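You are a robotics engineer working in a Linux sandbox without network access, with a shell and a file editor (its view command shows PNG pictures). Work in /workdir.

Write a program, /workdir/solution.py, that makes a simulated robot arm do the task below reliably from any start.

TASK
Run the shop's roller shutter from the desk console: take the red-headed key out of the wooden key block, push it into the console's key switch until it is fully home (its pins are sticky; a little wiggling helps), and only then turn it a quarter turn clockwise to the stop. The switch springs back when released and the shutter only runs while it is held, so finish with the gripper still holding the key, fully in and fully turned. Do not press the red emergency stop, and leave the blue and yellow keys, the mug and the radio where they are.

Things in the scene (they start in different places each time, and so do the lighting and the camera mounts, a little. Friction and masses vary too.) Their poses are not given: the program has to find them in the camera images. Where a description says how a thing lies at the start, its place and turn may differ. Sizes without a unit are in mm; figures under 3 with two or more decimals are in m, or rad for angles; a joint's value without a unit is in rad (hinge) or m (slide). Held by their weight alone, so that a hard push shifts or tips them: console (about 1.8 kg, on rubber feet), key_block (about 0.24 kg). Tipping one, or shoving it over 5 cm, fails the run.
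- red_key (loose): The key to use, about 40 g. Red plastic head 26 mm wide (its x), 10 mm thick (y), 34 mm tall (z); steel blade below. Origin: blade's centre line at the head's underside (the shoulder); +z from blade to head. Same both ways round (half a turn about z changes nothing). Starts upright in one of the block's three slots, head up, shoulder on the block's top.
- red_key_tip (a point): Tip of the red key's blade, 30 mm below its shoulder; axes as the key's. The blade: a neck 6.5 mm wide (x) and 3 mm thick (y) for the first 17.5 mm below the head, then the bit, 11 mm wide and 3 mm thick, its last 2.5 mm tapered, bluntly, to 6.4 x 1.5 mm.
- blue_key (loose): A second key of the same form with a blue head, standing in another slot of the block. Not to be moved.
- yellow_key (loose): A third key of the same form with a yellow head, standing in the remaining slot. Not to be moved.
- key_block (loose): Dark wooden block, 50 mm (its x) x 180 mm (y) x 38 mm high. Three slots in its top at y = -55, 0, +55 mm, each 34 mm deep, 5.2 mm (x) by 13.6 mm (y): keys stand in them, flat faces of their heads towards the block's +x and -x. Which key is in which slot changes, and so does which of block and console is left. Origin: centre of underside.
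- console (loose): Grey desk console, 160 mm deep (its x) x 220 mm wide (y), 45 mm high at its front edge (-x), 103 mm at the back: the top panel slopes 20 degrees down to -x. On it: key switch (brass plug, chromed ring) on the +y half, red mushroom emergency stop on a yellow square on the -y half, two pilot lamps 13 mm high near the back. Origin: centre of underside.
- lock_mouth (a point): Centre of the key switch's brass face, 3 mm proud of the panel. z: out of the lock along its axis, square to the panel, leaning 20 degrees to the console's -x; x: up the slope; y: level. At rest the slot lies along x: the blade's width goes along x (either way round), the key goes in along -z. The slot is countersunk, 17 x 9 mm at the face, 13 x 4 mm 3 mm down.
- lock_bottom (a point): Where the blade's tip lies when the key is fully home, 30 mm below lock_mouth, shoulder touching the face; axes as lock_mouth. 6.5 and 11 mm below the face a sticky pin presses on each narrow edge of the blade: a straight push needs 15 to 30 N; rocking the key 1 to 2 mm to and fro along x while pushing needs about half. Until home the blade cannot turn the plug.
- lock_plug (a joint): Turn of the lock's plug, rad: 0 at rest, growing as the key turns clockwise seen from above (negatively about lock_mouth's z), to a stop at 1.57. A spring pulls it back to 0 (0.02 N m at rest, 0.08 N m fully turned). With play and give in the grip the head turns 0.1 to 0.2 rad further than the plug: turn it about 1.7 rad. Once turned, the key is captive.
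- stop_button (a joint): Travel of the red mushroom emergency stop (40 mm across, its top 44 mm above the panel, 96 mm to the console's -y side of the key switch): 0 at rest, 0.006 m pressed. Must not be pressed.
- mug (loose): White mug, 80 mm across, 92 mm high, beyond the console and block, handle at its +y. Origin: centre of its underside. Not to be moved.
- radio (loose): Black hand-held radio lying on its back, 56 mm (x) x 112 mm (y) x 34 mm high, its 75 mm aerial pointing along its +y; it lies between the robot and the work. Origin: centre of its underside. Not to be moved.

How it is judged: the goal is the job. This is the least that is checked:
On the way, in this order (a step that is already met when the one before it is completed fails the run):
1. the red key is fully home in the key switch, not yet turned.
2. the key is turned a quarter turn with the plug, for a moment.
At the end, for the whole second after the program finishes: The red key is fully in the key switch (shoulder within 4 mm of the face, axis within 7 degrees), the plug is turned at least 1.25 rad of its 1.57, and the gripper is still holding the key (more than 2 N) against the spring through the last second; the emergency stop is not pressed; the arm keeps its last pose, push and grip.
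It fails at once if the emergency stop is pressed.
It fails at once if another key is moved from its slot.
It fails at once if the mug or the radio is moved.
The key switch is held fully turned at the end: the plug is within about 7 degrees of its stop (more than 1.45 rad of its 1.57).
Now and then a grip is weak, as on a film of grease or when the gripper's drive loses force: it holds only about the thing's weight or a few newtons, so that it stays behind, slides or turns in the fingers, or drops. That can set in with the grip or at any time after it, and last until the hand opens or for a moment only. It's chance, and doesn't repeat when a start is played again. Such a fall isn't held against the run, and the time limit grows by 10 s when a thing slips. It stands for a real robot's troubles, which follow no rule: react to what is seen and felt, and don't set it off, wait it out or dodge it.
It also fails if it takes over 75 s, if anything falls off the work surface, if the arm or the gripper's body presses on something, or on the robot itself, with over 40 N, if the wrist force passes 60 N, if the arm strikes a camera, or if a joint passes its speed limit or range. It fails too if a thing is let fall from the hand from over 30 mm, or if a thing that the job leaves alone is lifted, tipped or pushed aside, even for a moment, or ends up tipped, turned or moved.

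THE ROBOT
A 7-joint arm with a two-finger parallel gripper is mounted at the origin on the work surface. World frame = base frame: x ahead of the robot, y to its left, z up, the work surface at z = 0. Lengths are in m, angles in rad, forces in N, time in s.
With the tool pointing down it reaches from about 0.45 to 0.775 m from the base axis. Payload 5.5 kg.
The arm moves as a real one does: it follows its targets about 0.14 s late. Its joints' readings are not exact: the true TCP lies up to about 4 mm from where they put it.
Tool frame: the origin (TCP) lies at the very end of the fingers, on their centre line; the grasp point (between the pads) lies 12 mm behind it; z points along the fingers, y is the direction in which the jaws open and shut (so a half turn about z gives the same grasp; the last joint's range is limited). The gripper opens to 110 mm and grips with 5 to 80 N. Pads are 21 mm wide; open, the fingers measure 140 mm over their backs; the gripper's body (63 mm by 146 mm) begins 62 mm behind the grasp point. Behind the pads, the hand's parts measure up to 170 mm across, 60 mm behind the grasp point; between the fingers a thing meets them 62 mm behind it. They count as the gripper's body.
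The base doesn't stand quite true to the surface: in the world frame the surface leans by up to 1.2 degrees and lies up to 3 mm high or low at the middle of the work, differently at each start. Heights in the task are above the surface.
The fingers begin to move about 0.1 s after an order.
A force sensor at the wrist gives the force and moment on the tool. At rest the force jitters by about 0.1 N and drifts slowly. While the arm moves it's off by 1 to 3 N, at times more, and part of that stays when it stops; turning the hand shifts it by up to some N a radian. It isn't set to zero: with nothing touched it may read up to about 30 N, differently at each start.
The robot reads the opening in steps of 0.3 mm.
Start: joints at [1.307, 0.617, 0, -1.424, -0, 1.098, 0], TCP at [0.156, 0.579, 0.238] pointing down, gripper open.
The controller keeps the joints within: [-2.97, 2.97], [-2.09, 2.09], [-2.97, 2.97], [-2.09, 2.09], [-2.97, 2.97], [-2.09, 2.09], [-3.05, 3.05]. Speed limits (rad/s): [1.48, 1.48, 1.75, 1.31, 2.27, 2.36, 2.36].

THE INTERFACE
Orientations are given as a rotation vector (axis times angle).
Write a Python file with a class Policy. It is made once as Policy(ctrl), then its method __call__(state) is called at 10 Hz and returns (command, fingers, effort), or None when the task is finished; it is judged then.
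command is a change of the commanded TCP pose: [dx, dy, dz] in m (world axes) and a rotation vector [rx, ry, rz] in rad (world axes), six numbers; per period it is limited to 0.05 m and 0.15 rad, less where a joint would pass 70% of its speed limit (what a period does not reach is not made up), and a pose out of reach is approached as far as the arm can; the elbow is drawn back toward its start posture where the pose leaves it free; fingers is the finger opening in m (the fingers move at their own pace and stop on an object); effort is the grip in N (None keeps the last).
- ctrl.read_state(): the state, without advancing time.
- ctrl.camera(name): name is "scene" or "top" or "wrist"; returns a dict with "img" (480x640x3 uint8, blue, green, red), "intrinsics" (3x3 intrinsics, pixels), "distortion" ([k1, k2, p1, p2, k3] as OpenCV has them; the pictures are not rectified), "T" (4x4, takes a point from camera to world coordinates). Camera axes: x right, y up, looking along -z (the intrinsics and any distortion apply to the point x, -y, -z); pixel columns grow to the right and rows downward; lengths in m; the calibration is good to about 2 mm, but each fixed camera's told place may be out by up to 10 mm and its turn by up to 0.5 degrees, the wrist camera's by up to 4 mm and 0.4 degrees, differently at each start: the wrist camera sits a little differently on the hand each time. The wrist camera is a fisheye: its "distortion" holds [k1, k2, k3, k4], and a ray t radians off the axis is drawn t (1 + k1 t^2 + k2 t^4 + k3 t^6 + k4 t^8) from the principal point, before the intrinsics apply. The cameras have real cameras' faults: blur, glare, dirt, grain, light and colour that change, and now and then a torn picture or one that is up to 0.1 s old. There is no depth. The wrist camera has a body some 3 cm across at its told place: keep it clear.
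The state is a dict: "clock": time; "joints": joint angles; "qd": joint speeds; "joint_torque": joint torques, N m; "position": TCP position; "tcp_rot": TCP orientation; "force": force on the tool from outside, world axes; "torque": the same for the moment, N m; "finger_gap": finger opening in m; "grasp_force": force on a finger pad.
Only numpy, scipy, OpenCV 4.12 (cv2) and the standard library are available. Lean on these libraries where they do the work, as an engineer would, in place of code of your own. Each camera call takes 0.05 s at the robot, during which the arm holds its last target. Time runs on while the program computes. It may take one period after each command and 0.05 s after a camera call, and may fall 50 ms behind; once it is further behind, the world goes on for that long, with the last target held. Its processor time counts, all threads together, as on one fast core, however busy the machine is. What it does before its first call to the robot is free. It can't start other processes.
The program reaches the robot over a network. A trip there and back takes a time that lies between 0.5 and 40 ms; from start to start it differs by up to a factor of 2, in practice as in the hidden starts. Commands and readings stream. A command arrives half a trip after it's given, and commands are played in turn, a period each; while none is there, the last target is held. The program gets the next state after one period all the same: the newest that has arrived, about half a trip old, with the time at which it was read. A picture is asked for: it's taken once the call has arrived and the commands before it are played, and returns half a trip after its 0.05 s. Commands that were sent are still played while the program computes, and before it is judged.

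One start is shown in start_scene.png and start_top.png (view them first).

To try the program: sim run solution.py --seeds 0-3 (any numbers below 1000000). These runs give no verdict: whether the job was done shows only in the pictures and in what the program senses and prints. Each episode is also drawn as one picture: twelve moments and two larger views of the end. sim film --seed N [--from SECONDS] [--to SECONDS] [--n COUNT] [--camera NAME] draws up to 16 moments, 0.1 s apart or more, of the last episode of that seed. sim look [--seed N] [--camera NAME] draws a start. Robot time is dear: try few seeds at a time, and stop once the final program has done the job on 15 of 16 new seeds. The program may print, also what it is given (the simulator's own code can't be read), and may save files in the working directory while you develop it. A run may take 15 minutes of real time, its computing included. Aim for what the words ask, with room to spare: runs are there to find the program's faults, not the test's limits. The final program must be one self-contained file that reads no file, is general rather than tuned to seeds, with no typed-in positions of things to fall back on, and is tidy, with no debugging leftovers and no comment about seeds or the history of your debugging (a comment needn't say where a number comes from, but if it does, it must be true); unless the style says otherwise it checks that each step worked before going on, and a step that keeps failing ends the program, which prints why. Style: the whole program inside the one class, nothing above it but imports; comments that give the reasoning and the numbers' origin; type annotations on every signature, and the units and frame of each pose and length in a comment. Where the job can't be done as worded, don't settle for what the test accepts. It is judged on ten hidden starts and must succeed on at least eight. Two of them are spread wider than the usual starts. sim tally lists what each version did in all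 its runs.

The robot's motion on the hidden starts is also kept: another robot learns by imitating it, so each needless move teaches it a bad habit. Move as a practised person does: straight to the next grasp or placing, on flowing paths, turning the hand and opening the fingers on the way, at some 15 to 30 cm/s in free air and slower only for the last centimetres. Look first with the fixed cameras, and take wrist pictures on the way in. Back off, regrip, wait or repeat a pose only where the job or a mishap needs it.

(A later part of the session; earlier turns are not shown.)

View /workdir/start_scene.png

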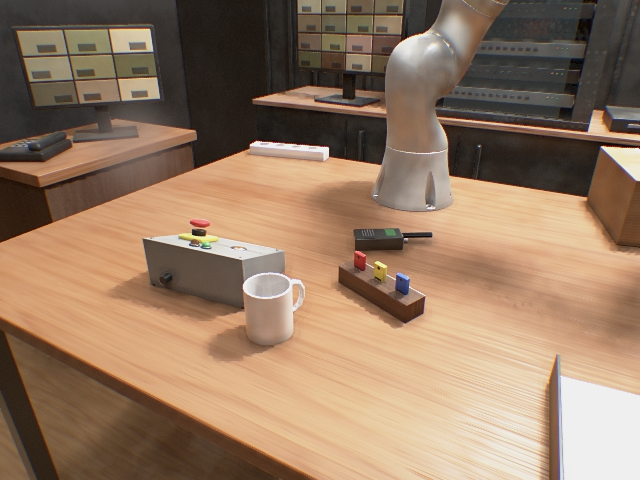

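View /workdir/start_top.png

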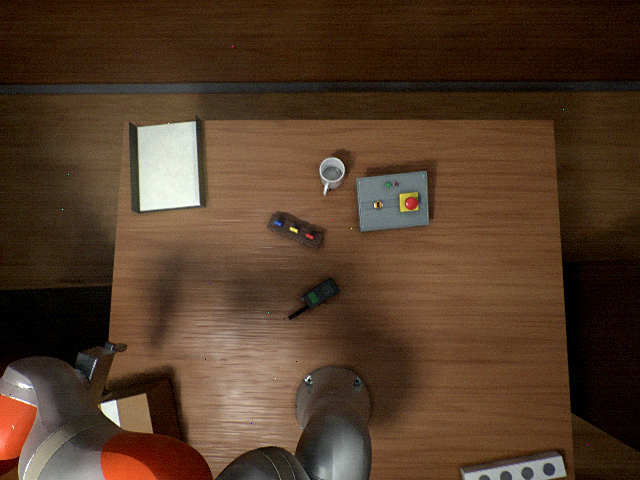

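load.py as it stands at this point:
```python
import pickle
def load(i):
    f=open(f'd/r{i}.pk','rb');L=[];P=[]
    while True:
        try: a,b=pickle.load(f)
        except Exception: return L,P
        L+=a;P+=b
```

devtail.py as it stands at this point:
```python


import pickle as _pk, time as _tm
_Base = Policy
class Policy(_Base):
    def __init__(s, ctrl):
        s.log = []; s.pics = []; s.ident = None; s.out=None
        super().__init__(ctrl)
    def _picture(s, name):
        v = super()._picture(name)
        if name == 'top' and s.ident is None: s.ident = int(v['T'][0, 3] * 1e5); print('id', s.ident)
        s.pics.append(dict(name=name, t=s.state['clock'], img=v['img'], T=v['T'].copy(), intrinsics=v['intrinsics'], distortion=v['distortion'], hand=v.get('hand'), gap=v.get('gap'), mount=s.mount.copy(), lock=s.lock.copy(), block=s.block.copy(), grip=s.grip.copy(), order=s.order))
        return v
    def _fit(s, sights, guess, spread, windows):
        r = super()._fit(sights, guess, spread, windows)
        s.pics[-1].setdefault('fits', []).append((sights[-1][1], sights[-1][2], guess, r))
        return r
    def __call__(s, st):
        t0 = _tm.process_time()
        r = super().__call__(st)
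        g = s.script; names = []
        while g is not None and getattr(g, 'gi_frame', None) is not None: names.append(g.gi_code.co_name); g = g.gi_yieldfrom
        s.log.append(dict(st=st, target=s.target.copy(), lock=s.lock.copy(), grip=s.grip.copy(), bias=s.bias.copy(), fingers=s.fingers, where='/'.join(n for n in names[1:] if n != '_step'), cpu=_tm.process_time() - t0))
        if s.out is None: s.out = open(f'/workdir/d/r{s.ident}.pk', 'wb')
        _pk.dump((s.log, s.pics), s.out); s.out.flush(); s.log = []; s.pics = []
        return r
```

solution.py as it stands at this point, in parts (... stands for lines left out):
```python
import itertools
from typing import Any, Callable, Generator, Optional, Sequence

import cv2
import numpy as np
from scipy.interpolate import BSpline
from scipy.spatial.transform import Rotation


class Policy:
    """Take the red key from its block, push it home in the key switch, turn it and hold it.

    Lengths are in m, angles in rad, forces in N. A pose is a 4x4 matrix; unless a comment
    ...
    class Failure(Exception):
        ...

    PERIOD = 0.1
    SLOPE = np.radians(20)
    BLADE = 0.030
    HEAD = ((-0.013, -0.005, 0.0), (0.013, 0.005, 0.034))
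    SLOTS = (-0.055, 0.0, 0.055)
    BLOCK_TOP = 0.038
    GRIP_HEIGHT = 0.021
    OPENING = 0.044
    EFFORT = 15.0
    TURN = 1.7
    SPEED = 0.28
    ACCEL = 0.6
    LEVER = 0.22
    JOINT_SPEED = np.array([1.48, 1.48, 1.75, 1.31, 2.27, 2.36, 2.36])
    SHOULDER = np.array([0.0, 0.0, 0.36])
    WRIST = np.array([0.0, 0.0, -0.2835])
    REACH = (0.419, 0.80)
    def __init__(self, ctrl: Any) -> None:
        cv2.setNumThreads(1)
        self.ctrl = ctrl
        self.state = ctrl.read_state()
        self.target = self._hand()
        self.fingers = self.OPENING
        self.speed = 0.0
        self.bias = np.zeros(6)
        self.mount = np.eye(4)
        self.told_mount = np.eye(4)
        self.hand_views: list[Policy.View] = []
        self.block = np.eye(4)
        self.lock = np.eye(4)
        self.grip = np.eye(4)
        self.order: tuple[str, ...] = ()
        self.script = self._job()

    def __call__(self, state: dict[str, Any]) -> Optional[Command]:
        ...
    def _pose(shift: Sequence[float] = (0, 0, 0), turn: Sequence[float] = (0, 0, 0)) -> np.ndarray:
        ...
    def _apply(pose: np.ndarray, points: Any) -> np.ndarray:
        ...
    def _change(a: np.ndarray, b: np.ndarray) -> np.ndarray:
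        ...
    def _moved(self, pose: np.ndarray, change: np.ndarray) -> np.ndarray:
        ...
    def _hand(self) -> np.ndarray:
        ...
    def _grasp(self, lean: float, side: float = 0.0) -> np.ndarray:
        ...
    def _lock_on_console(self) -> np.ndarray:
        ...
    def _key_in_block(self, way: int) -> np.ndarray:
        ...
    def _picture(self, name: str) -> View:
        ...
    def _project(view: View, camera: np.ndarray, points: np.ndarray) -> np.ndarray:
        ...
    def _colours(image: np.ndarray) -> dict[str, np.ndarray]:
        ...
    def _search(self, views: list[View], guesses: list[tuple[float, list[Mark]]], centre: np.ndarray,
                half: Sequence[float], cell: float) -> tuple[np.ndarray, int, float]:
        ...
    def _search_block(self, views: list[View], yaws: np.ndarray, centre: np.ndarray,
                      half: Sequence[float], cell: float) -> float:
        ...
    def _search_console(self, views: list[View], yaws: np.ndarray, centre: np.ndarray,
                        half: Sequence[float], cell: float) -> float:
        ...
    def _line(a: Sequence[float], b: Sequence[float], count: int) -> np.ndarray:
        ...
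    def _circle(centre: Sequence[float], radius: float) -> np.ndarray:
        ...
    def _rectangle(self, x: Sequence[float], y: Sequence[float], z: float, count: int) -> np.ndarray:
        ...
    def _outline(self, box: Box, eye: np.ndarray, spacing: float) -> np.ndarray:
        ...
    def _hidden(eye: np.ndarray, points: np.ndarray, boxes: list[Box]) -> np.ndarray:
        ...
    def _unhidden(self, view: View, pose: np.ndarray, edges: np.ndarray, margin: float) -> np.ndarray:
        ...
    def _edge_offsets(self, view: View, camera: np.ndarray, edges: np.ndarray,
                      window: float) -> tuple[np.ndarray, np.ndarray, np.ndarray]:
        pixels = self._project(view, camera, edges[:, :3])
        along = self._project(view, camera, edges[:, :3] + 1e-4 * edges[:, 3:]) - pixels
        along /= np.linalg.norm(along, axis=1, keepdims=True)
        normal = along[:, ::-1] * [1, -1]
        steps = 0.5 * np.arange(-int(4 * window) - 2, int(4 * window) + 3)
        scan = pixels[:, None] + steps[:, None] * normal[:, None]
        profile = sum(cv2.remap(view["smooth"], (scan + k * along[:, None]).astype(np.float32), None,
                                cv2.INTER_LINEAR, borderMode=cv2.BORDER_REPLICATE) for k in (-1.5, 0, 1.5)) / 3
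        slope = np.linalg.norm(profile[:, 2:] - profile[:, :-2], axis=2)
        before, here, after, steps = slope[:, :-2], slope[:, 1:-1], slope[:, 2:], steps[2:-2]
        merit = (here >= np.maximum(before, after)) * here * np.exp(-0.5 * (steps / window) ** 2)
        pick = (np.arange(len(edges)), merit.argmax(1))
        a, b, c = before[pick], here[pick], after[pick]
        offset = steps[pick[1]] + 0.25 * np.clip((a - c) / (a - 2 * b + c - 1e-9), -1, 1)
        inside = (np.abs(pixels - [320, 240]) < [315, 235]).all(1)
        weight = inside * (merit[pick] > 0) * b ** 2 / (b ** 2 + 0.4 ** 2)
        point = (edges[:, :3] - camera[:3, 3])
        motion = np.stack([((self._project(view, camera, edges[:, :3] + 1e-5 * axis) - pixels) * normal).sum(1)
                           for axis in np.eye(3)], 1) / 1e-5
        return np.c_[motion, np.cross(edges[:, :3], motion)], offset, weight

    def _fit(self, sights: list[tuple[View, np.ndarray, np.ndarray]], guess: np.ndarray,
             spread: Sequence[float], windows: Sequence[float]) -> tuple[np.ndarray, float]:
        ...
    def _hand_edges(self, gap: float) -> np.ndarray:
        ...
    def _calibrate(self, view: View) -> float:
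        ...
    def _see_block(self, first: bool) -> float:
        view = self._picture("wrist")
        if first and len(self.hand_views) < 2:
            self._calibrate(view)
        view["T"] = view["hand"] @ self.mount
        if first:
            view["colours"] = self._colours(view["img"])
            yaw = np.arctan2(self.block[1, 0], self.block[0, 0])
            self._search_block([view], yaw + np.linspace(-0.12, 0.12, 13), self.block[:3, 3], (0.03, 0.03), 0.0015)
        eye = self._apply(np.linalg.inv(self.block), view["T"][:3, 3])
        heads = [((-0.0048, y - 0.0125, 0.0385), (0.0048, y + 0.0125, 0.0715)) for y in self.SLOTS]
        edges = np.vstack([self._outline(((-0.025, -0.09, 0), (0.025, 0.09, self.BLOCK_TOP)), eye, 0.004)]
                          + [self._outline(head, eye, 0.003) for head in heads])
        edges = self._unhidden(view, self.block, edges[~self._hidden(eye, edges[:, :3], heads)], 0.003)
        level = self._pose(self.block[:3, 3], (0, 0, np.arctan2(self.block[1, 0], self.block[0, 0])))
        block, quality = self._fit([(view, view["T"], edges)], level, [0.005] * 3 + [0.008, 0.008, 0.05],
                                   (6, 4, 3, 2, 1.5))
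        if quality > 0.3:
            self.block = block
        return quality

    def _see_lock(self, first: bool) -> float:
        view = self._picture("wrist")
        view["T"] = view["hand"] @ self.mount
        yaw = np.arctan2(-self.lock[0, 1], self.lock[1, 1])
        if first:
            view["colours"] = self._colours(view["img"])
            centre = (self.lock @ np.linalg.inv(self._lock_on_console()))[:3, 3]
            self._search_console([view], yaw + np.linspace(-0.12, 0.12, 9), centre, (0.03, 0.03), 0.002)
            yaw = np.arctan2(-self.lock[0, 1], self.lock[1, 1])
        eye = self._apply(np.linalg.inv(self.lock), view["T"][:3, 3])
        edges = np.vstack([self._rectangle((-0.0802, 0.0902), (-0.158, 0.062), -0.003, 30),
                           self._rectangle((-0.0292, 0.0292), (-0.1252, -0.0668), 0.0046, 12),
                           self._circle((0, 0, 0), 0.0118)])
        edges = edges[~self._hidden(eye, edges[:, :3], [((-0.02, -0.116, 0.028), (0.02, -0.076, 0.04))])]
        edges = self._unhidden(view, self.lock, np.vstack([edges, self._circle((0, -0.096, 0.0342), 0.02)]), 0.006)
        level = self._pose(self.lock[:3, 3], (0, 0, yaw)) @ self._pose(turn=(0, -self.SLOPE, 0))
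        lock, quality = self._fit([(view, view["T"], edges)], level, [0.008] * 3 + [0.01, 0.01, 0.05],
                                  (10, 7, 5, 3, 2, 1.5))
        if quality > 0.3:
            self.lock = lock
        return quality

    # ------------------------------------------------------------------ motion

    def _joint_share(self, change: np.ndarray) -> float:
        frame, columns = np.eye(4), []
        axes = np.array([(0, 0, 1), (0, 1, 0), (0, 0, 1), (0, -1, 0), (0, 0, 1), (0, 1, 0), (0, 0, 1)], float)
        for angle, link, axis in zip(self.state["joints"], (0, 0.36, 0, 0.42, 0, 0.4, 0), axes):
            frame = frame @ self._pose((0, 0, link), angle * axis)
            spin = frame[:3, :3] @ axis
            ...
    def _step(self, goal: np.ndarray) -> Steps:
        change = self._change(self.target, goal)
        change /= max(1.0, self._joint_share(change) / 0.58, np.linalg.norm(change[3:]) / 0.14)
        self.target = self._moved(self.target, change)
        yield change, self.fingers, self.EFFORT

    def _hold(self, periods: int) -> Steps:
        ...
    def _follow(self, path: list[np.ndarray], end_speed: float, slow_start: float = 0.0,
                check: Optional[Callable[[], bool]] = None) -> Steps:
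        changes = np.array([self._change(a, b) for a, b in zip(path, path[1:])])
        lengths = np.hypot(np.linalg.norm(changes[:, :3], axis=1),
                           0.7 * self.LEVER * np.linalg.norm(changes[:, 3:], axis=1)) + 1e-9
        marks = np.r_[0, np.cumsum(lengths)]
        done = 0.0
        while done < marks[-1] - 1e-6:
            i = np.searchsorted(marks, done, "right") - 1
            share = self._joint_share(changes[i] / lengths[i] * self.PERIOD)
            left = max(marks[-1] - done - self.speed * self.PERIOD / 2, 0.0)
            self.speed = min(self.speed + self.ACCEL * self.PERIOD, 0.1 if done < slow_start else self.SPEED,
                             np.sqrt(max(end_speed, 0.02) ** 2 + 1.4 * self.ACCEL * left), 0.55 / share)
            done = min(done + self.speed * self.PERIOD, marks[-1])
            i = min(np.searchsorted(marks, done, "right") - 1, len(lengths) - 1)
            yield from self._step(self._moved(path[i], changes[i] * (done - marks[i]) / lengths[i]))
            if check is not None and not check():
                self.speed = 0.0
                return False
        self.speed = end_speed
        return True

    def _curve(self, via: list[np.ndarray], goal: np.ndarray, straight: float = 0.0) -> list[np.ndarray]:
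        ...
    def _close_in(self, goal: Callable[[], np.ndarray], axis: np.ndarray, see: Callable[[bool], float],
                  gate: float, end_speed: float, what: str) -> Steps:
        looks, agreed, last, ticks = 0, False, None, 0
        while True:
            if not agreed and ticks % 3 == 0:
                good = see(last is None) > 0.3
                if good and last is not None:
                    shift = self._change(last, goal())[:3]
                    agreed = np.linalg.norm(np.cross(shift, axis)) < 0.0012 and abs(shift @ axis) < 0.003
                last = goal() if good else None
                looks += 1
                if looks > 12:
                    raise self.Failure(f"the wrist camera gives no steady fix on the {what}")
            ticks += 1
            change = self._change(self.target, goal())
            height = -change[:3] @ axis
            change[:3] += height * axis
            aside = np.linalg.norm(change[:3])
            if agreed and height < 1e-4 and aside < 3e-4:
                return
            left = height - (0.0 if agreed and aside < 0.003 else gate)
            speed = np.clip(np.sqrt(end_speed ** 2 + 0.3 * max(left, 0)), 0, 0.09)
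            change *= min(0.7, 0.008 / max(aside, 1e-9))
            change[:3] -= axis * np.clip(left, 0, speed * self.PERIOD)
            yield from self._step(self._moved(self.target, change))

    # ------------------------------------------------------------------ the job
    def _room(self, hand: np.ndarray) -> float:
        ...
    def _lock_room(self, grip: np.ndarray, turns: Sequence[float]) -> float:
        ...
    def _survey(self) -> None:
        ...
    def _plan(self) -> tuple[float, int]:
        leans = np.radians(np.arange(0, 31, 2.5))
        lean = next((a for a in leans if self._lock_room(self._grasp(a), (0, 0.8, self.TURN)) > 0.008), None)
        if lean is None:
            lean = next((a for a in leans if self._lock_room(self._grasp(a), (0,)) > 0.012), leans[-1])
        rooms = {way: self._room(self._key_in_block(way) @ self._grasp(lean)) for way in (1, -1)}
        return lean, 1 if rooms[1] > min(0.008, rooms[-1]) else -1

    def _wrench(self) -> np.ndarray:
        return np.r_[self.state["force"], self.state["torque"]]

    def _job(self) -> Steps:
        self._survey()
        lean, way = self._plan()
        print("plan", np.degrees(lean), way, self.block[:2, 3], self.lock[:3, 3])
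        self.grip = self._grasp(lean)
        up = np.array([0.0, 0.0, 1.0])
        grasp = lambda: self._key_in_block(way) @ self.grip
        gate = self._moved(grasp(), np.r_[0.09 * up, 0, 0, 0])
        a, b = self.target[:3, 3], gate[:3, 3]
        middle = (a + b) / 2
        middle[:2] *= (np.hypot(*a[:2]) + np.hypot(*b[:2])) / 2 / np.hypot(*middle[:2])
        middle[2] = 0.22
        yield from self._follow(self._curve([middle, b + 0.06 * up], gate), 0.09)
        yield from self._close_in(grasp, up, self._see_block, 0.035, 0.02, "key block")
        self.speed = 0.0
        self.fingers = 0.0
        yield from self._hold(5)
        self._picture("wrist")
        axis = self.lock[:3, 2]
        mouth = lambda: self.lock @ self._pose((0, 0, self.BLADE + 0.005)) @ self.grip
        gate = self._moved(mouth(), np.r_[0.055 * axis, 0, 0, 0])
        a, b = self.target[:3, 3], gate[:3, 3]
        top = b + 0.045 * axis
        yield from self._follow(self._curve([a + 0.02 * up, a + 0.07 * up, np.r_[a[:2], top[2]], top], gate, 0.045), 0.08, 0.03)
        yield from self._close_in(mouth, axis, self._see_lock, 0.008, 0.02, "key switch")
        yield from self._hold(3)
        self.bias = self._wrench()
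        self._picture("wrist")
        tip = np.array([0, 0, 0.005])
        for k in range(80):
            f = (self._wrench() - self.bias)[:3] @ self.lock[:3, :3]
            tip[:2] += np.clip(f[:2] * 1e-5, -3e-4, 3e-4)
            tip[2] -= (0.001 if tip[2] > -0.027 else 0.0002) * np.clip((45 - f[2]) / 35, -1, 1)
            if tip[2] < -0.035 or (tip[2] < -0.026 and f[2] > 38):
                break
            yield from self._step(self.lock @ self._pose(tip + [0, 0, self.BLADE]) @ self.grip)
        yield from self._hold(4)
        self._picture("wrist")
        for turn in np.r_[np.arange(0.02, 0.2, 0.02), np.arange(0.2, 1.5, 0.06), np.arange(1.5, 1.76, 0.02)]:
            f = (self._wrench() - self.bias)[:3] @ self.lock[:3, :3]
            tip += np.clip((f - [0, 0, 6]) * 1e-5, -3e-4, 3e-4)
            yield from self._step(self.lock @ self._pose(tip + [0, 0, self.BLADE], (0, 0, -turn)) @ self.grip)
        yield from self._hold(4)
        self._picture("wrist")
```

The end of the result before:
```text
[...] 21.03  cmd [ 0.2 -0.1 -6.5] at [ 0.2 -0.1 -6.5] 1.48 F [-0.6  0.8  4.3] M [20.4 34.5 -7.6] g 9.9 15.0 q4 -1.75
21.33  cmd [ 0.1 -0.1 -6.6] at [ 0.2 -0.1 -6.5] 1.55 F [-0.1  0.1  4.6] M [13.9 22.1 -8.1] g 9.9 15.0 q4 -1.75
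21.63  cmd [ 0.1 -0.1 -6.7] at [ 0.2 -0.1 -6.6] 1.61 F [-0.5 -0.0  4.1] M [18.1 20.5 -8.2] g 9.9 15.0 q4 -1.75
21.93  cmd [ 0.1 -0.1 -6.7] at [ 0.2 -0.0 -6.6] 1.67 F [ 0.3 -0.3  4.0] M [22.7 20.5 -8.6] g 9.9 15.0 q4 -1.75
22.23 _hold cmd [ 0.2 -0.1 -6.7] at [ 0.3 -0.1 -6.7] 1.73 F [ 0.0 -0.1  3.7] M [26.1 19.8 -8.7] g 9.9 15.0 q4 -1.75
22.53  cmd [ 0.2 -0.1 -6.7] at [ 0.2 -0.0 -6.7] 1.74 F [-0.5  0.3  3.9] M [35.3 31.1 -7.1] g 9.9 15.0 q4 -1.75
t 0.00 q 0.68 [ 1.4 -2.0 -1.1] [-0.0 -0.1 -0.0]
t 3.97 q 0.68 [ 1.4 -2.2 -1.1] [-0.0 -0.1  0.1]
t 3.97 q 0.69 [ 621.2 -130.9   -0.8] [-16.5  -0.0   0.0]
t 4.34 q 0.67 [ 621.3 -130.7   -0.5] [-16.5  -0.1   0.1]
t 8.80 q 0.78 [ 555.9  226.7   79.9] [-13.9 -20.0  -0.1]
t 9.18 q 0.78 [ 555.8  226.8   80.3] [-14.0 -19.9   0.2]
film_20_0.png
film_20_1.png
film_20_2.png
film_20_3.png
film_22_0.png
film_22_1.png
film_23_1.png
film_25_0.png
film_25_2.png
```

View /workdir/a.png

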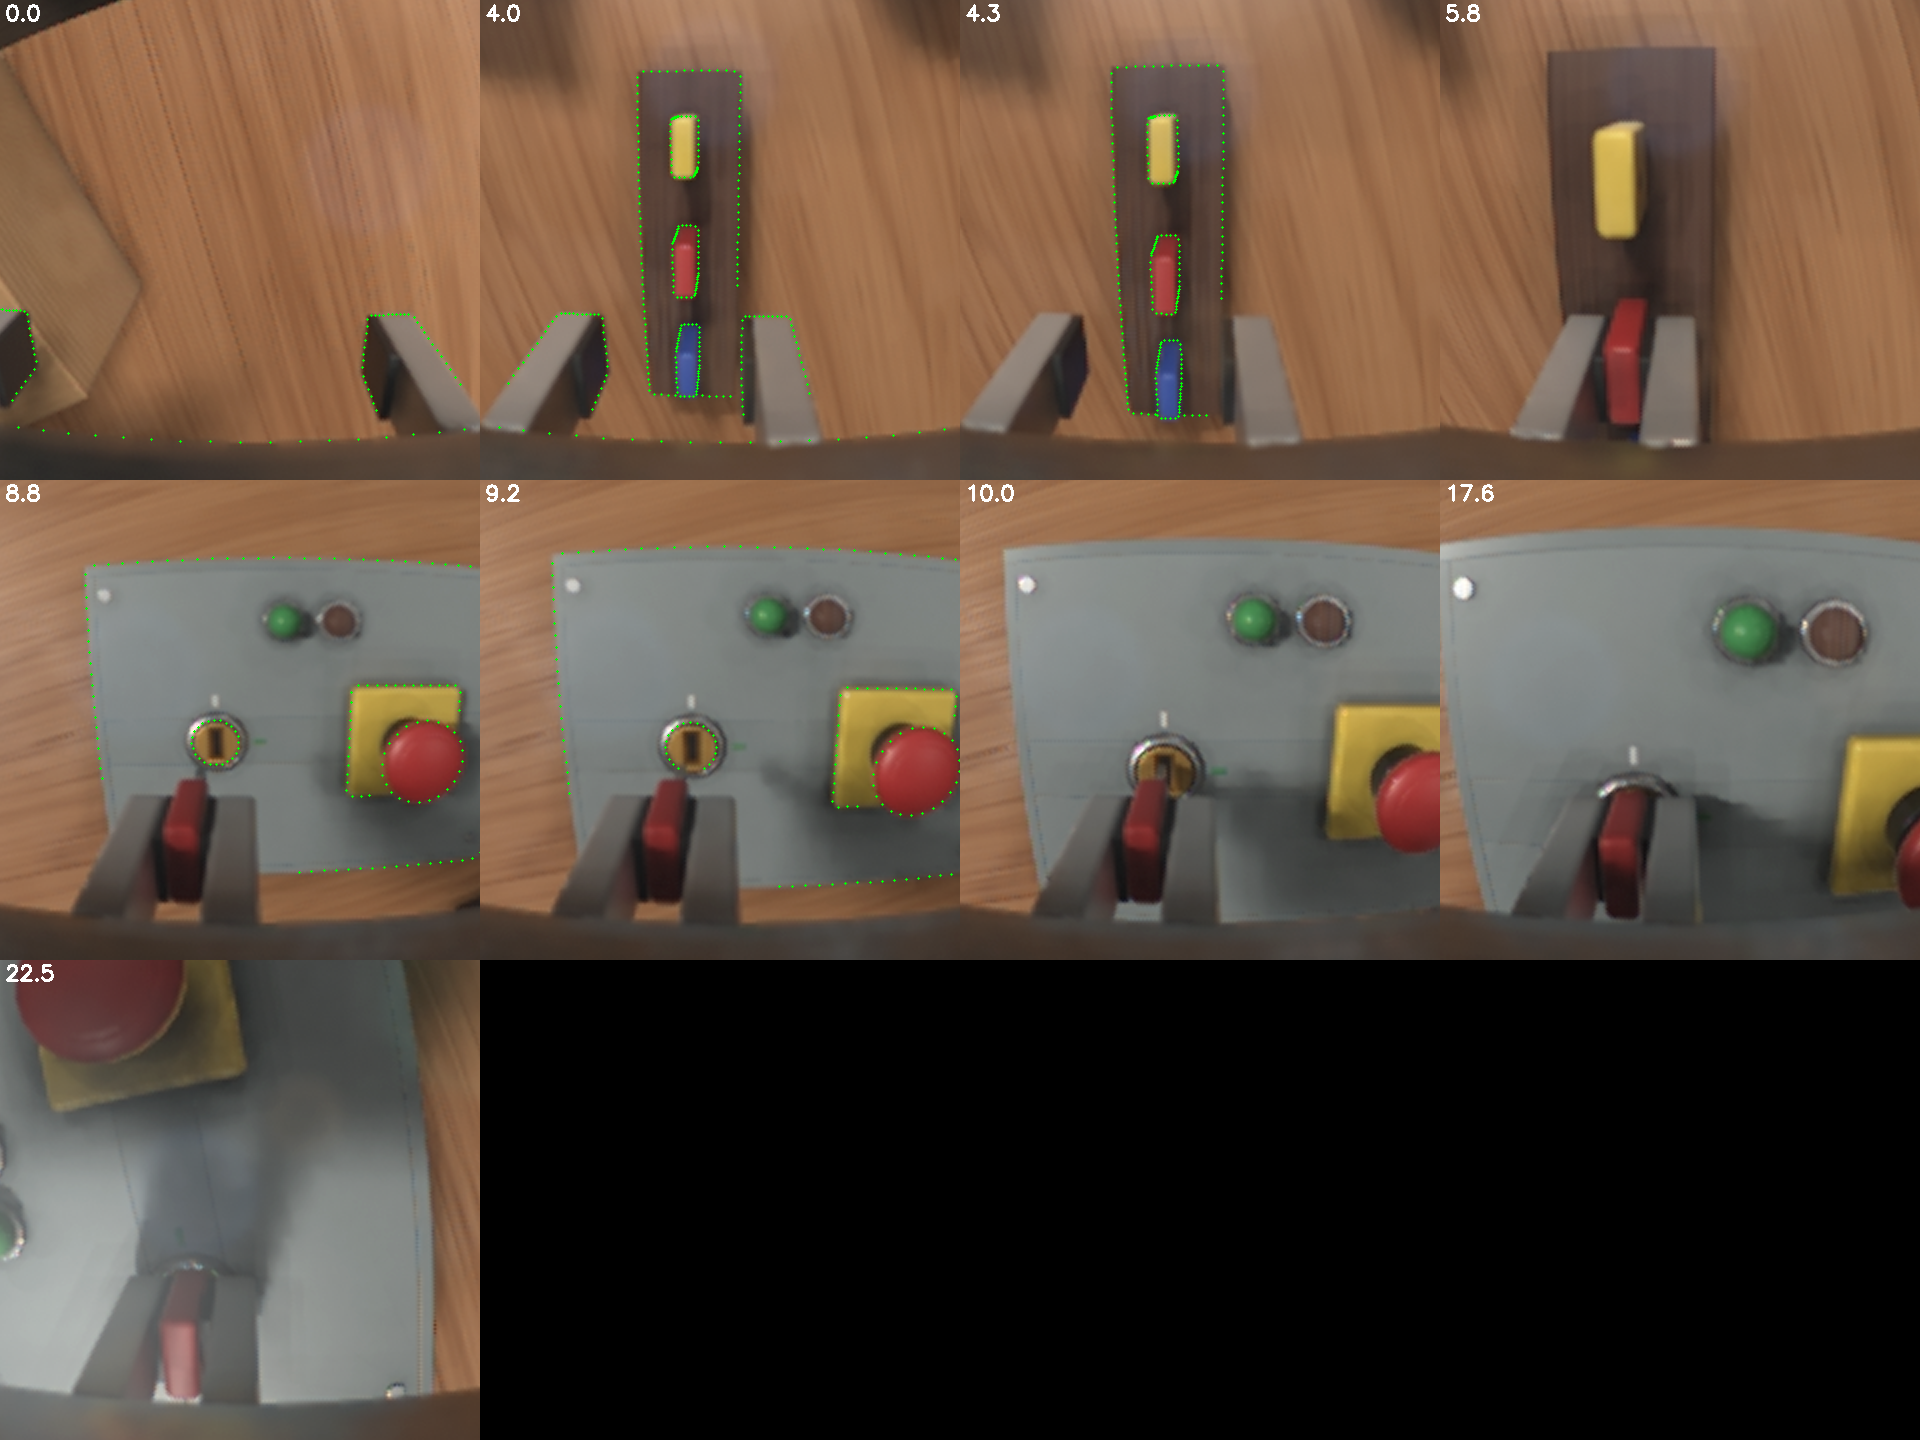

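```bash
cd /workdir; cat > v.py <<'E'
from load import load
import numpy as np,cv2
from solution import Policy as P
rows=[]
for i in (39663,40562,41968):
    log,pics=load(i)
    for p in pics:
        if p['name']!='wrist' or p['gap']>.012: continue
        C=p['mount'];e=C[:3,3];th=np.radians(np.arange(5,48,.1))
        Y=np.arange(-.012,.0121,.0004)
        pts=np.stack(np.broadcast_arrays(e[0]+.145*np.sin(th)[None],Y[:,None],e[2]+.145*np.cos(th)[None]),-1)
        im=cv2.remap(p['img'],P._project(p,C,pts).astype(np.float32),None,cv2.INTER_LINEAR)
        b,g,r=im[23:38].astype(float).mean(0).T
        red=(r-g-1.5*np.maximum(g-b,0))/(r+25)
        K=np.linalg.inv(p['grip']);c=P._apply(K,[(.013,0,0),(.013,0,.034),(-.013,0,.034),(.003,0,-.03)])-e
        pl=np.zeros((61,len(th),3),np.uint8)
        cv2.polylines(pl,[np.int32(np.c_[np.arange(len(th)),50-red*60])],False,(255,255,255))
        for a in np.arctan2(c[:,0],c[:,2]): x=int((np.degrees(a)-5)*10);cv2.line(pl,(x,0),(x,60),(0,255,0))
        rows.append(cv2.resize(np.vstack([im,pl]),None,fx=1.5,fy=1.5))
while len(rows)%3: rows.append(rows[0]*0)
cv2.imwrite('a.png',np.vstack([np.hstack(rows[i:i+3]) for i in range(0,len(rows),3)]))
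E
python3 v.py
```

View /workdir/a.png

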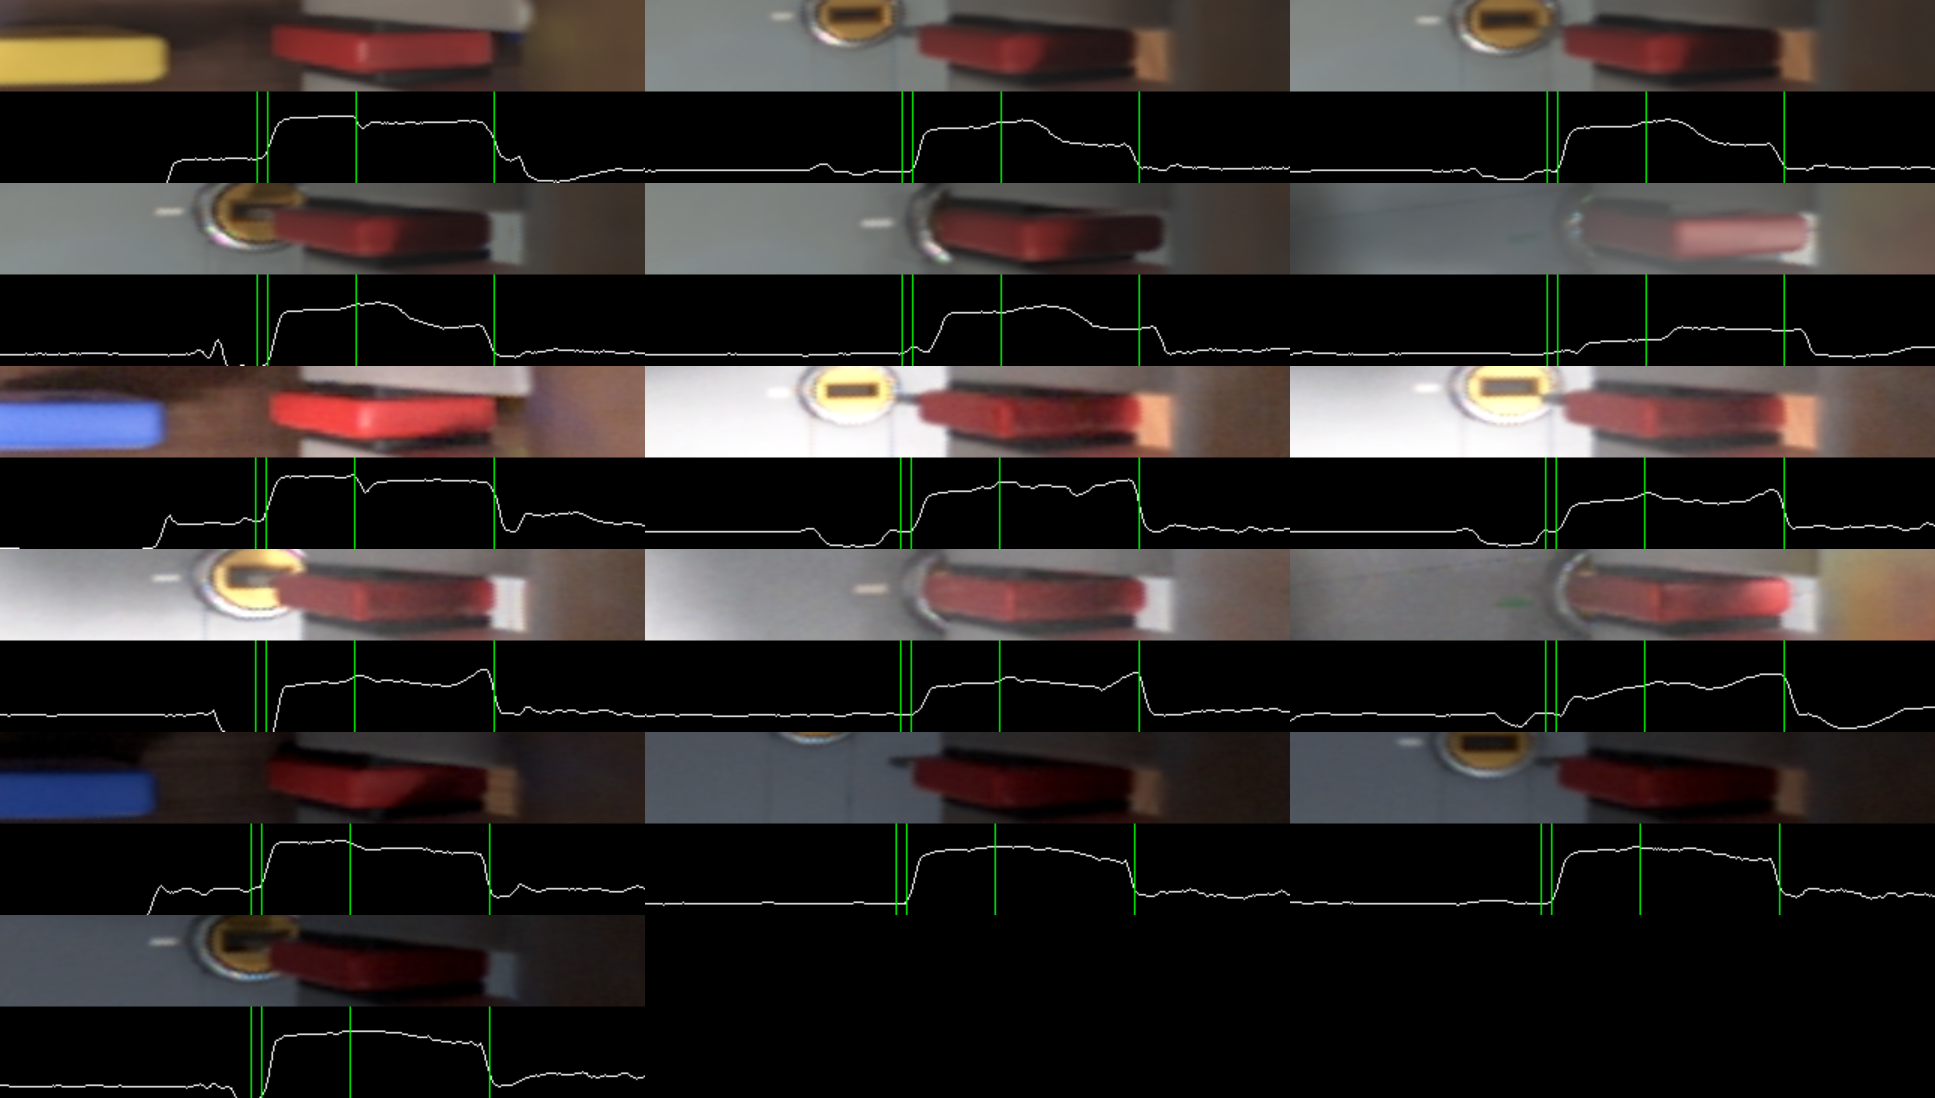

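```bash
cd /workdir; python3 - <<'E'
s=open('solution.py').read()
s=s[:s.index("    def _wrench(self)")]
s=s.replace("EFFORT = 15.0","EFFORT = 17.0\n    TURN_EFFORT = 30.0").replace("TURN = 1.7\n","TURN = 1.78\n").replace("GRIP_HEIGHT = 0.021","GRIP_HEIGHT = 0.022")
s=s.replace("        self.speed = 0.0\n        self.bias","        self.effort = self.EFFORT\n        self.side = self.lean = 0.0\n        self.speed = 0.0\n        self.bias")
s=s.replace("self.fingers, self.EFFORT","self.fingers, self.effort")
s=s.replace("""        point = (edges[:, :3] - camera[:3, 3])\n""","")
s=s.replace("""    # ------------------------------------------------------------------ motion
""",'''    def _see_key(self, view: View, may_tilt: bool) -> None:
        eye = self.mount[:3, 3]
        angles = np.radians(np.arange(0, 48, 0.1))
        fan = np.stack(np.broadcast_arrays(eye[0] + 0.145 * np.sin(angles), np.linspace(-0.003, 0.003, 11)[:, None],
                                           eye[2] + 0.145 * np.cos(angles)), -1)
        b, g, r = cv2.remap(view["img"], self._project(view, self.mount, fan).astype(np.float32), None,
                            cv2.INTER_LINEAR).mean(0).T
        rise = gaussian_filter1d(np.maximum(r - g - 1.5 * np.maximum(g - b, 0), 0) / (r + 25), 3, order=1)
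        nominal = np.linalg.inv(self._grasp(self.lean, self.side))
        radius, centre = 0.002, np.array([0, 0, self.GRIP_HEIGHT])
        corners = np.array(list(itertools.product((-0.011, 0.011), (-0.003, 0.003), (0.002, 0.032))))
        slides = np.arange(-0.022, 0.013, 0.00025)
        shifted = self._apply(nominal, corners + slides[:, None, None] * [0, 0, 1])
        pivot = self._apply(nominal, centre)
        best = (0.008, None)
        for tilt in np.arange(-0.3, 0.31, 0.02) if may_tilt else (0.0,):
            swing = self._pose(pivot) @ self._pose(turn=(0, tilt, 0)) @ self._pose(-pivot)
            x, _, z = np.moveaxis(self._apply(swing, shifted) - eye, -1, 0)
            seen, blur = np.arctan2(x, z), radius / np.hypot(x, z)
            far = np.minimum((seen + blur).max(1), np.arctan2(-0.0244 - eye[0], -0.0772 - eye[2]))
            score = np.interp((seen - blur).min(1), angles, rise) - np.interp(far, angles, rise)
            score *= 1.0 if abs(tilt) < 0.01 else 0.7
            if score.max() > best[0]:
                best = (score.max(), swing @ nominal @ self._pose((0, 0, slides[score.argmax()])))
        if best[1] is not None:
            self.grip = np.linalg.inv(best[1])

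    # ------------------------------------------------------------------ motion
''')
s=s.replace("from scipy.spatial","from scipy.ndimage import gaussian_filter1d\nfrom scipy.spatial")
s=s.replace("""        view["T"] = view["hand"] @ self.mount
        yaw = np.arctan2(-self""","""        view["T"] = view["hand"] @ self.mount
        self._see_key(view, True)
        yaw = np.arctan2(-self""")
s+='''    def _wrench(self) -> np.ndarray:
        return np.r_[self.state["force"], self.state["torque"]]

    def _felt(self) -> tuple[np.ndarray, float]:
        force, moment = np.split(self._wrench() - self.bias, 2)
        lever = self._apply(self._hand(), self.SENSOR) - self.lock[:3, 3]
        return force @ self.lock[:3, :3], float((moment + np.cross(lever, force)) @ self.lock[:3, 2])

    def _width(self) -> float:
        return 0.026 if self.side else 0.010

    def _holding(self) -> bool:
        return self.state["finger_gap"] > self._width() - 0.003

    def _firm(self) -> bool:
        return abs(self.state["finger_gap"] - self._width()) < 0.002 and self.state["grasp_force"] > 8

    def _slide(self) -> float:
        return float(np.linalg.norm((self.grip - self._grasp(self.lean, self.side))[:3, 3]))

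    def _shoulder(self, hand: np.ndarray) -> np.ndarray:
        return (np.linalg.inv(self.lock) @ hand @ np.linalg.inv(self.grip))[:3, 3]

    def _open(self, opening: float) -> Steps:
        self.fingers = opening
        for _ in range(8):
            yield from self._hold(1)
            if self.state["finger_gap"] > opening - 0.002:
                return

    def _close(self) -> Steps:
        for _ in range(3):
            self.fingers = 0.0
            for _ in range(8):
                yield from self._hold(1)
                if self._firm():
                    self.grip = self._grasp(self.lean, self.side)
                    return True
            if not self._holding():
                return False
            yield from self._open(self._width() + 0.008)
        return False

    def _fetch(self, way: int) -> Steps:
        up = np.array([0.0, 0.0, 1.0])
        self.fingers = self.OPENING

        def grasp() -> np.ndarray:
            return self._key_in_block(way) @ self._grasp(self.lean)

        gate = self._moved(grasp(), np.r_[0.09 * up, 0, 0, 0])
        a, b = self.target[:3, 3], gate[:3, 3]
        via = []
        if np.linalg.norm((a - b)[:2]) > 0.03:
            middle = (a + b) / 2
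            middle[:2] *= (np.hypot(*a[:2]) + np.hypot(*b[:2])) / 2 / np.hypot(*middle[:2])
            middle[2] = 0.22
            via = [middle, b + 0.06 * up]
        yield from self._follow(self._curve(via, gate), 0.09)
        yield from self._close_in(grasp, up, self._see_block, 0.035, 0.02, "key block")
        return (yield from self._close())

    def _carry(self) -> Steps:
        up, axis = np.array([0.0, 0.0, 1.0]), self.lock[:3, 2]

        def mouth() -> np.ndarray:
            return self.lock @ self._pose((0, 0, self.BLADE + 0.004)) @ self.grip

        gate = self._moved(mouth(), np.r_[0.056 * axis, 0, 0, 0])
        a, top = self.target[:3, 3], gate[:3, 3] + 0.04 * axis
        path = self._curve([a + 0.03 * up, a + 0.08 * up, np.r_[a[:2], top[2]], top], gate, 0.06)
        if not (yield from self._follow(path, 0.08, 0.025, self._holding)):
            return False
        return (yield from self._close_in(mouth, axis, self._see_lock, 0.008, 0.015, "key switch", self._holding))

    def _regrip(self, lean: float, side: float) -> Steps:
        key = self.lock @ self._pose(self._shoulder(self._hand()))
        yield from self._open(self.OPENING if side != self.side else self._width() + 0.008)
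        path = [key @ self._grasp(self.lean + s * (lean - self.lean), self.side + s * (side - self.side))
                for s in np.linspace(0, 1, 20)]
        self.lean, self.side = lean, side
        yield from self._follow([self.target, *path[1:]], 0.0)
        yield from self._hold(2)
        self.bias = self._wrench()
        return (yield from self._close())

    def _push(self) -> Steps:
        at = self._shoulder(self.target)
        stalled, look_at = 0, 0.012
        for tick in range(100):
            force, _ = self._felt()
            height = self._shoulder(self._hand())[2]
            if not self._holding():
                return "lost"
            if height < 0.003 and force[2] > 5 and at[2] > height - 0.0015:
                return "home"
            if height < look_at or stalled > 12:
                self._see_key(self._picture("wrist"), False)
                at, look_at = self._shoulder(self.target), self._shoulder(self._hand())[2] - 0.007
                look_at = max(look_at, -0.003)
                if stalled > 12:
                    return "stuck"
            lowest = self._apply(np.linalg.inv(self.lock) @ self.target, [(-0.0105, 0, 0), (0.0105, 0, 0)])[:, 2].min()
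            if lowest < 0.003 or at[2] < -0.0045:
                self._see_key(self._picture("wrist"), False)
                return "slid"
            stalled = stalled + 1 if force[2] > 12 else 0
            at[:2] += np.clip(force[:2] * 2e-5, -3e-4, 3e-4)
            pace = np.clip(at[2] - 0.0015, 0.0003, 0.0016)
            at[2] -= pace * np.clip(1 - force[2] / 24, -0.2, 1) * (0.3 if force[2] > 8 else 1)
            rock = 0.0007 * np.sin(np.pi / 2 * tick) if force[2] > 8 and height > 0.008 else 0.0
            yield from self._step(self.lock @ self._pose(at + [rock, 0, 0]) @ self.grip)
        return "stuck"

    def _insert(self) -> Steps:
        for _ in range(5):
            outcome = yield from self._push()
            print(self.state["clock"], outcome, self._shoulder(self._hand()) * 1e3, self._slide() * 1e3)
            if outcome == "lost":
                return False
            if outcome == "stuck":
                back = self._moved(self.target, np.r_[(0.05 - self._shoulder(self.target)[2]) * self.lock[:3, 2], 0, 0, 0])
                yield from self._follow([self.target, back], 0.0, 0.05)
                continue
            lean, side = self._turning_grasp()
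            if outcome == "home" and self._firm() and self._slide() < 0.005 and (lean, side) == (self.lean, self.side):
                return True
            if not (yield from self._regrip(*((lean, side) if outcome == "home" else (self.lean, self.side)))):
                return False
        raise self.Failure("the key will not go home")

    def _turning_grasp(self) -> tuple[float, float]:
        turns = (0, 0.6, 1.2, self.TURN)
        if self._lock_room(self._grasp(self.lean, self.side), turns) > 0:
            return self.lean, self.side
        options = [(lean, side) for lean in np.radians(np.arange(0, 51, 2.5)) for side in (0.0, np.pi / 2)
                   if side or lean < np.radians(46)]
        return max(options, key=lambda option: min(self._lock_room(self._grasp(*option), turns), 0.003))

    def _twist(self, goal: float) -> Steps:
        at = self._shoulder(self.target)
        pace = 0.0
        while self.angle != goal:
            force, torque = self._felt()
            left = goal - self.angle
            if left > 0 and (self.state["finger_gap"] > self._width() + 0.003 or not self._holding()):
                return
            pace = min(pace + 0.03, 0.11, 0.02 + 0.35 * abs(left))
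            at += np.clip((force - [0, 0, 5]) * [1.5e-5, 1.5e-5, 6e-6], -2e-4, 2e-4)
            while True:
                angle = goal if abs(left) <= pace else self.angle + np.sign(left) * pace
                pose = self.lock @ self._pose(at, (0, 0, -angle)) @ self.grip
                if self._joint_share(self._change(self.target, pose)) < 0.55 or pace < 0.01:
                    break
                pace *= 0.8
            self.angle = angle
            yield from self._step(pose)

    def _job(self) -> Steps:
        self._survey()
        self.angle = 0.0
        lean, way = self._plan()
        print("plan", np.degrees(lean), way, self.block[:2, 3], self.lock[:3, 3])
        for _ in range(4):
            self.lean, self.side = lean, 0.0
            if (yield from self._fetch(way)) and (yield from self._carry()):
                self.bias = self._wrench()
                if (yield from self._insert()):
                    break
            print(self.state["clock"], "lost")
        else:
            raise self.Failure("the key keeps slipping away")
        self.effort = self.TURN_EFFORT
        yield from self._twist(self.TURN)
        yield from self._hold(4)
        self._see_key(self._picture("wrist"), False)
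        print(self.state["clock"], "end", self.angle, self._felt(), self.state["finger_gap"], self.state["grasp_force"], self._shoulder(self._hand()) * 1e3, self._slide() * 1e3)
'''
s=s.replace("    REACH =","    SENSOR = np.array([0.0, 0.0, -0.2025])\n    REACH =")
s=s.replace("""end_speed: float, what: str) -> Steps:""","""end_speed: float, what: str, check: Optional[Callable[[], bool]] = None) -> Steps:""")
s=s.replace("""        while True:
            if not agreed and""","""        self.speed = 0.0
        while check is None or check():
            if not agreed and""").replace("""aside < 3e-4:
                return
""","""aside < 3e-4:
                return True
""").replace("""            yield from self._step(self._moved(self.target, change))
""","""            yield from self._step(self._moved(self.target, change))
        return False
""")
s=s.replace("self._search_block([view], yaw","self._search_block([view], yaw")
open('solution.py','w').write(s)
E
sed -i 's/^_Base = Policy/_Base = Policy; np.set_printoptions(precision=3,suppress=True)/' devtail.py; ./go 3-8
```

```text
seed 3: ran (14.72 s, 0.11 s of it while the program computed)
  peaks (forces smoothed over 0.04 s; joint_speed as a share of its limit): {'wrist_N': 22.88, 'joint_speed': 0.38}
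  printed:
    id 40461
    plan 0.0 1 [0.464 0.18 ] [ 0.548 -0.1    0.075]
    10.9167 home [-0.176 -0.381 -0.738] 0.4999999999999796
    13.3167 end 1.78 (array([ 2.349, -0.766,  6.195]), 0.14224608535214242) 0.009888 30.018016397953033 [ 0.618 -0.32   0.132] 2.0816681711721685e-14
seed 4: ran (17.85 s, 0.09 s of it while the program computed)
  peaks (forces smoothed over 0.04 s; joint_speed as a share of its limit): {'wrist_N': 12.36, 'joint_speed': 0.62}
  printed:
    id 43163
    plan 0.0 1 [ 0.552 -0.252] [0.587 0.264 0.075]
    14.05 home [-0.012  0.045 -2.164] 2.500000000000023
    16.45 end 1.78 (array([ 0.023, -0.211,  5.318]), -0.051823046207595265) 0.009888 30.01291126012802 [-0.019  0.162 -2.057] 2.500000000000023
seed 5: ran (26.53 s, 0.12 s of it while the program computed)
  peaks (forces smoothed over 0.04 s; joint_speed as a share of its limit): {'wrist_N': 25.93, 'joint_speed': 0.41}
  printed:
    id 40598
    plan 0.0 1 [0.564 0.124] [ 0.566 -0.196  0.075]
    11.175 slid [-0.289 -0.139  0.895] 7.5000000000000275
    13.6417 stuck [ 1.121 -0.167 10.447] 12.750000000000032
    18.3917 stuck [2.278 0.01  7.299] 12.750000000000032
    22.05 home [2.526 0.153 2.363] 7.2500000000000275
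    24.5333 stuck [ 4.15   0.122 11.376] 12.250000000000032
    Stopped: the key will not go home
seed 6: ran (16.51 s, 0.11 s of it while the program computed)
  peaks (forces smoothed over 0.04 s; joint_speed as a share of its limit): {'wrist_N': 14.7, 'joint_speed': 0.63}
  printed:
    id 41286
    plan 0.0 1 [ 0.56  -0.172] [0.505 0.3   0.075]
    12.725 home [-0.085  0.075  0.186] 1.0000000000000218
    15.125 end 1.78 (array([0.772, 0.067, 4.883]), -0.1821080101847509) 0.009888 30.010820031166077 [ 0.12   0.501 -0.462] 0.25000000000002104
seed 7: ran (26.26 s)
  peaks (forces smoothed over 0.04 s; joint_speed as a share of its limit): {'wrist_N': 32.62, 'joint_speed': 0.56}
  printed:
    id 37201
    plan 17.5 1 [0.612 0.128] [ 0.458 -0.012  0.075]
    10.9 slid [-0.009 -0.081  3.309] 7.2500000000000275
    13.5583 stuck [ 1.124 -0.243 13.111] 12.750000000000032
    18.1167 stuck [ 2.188 -0.308 10.67 ] 12.750000000000032
    21.575 slid [ 3.003 -0.327  9.383] 12.750000000000032
    24.2417 stuck [ 4.498 -0.432 11.072] 4.500000000000024
    Stopped: the key will not go home
seed 8: ran (26.74 s)
  peaks (forces smoothed over 0.04 s; joint_speed as a share of its limit): {'wrist_N': 34.5, 'joint_speed': 0.6}
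  printed:
    id 41026
    plan 7.499999999999999 1 [ 0.46 -0.24] [0.447 0.223 0.075]
    11.325 stuck [16.52  -0.735 27.42 ] 0.7500000000000215
    14.7167 stuck [17.788 -1.378 27.482] 1.7500000000000242
    18.0083 stuck [18.675 -2.017 27.097] 2.500000000000025
    21.4083 stuck [18.616 -2.565 27.167] 4.000000000000025
    24.8083 stuck [19.508 -3.11  27.029] 5.5000000000000275
    Stopped: the key will not go home
6 run
```

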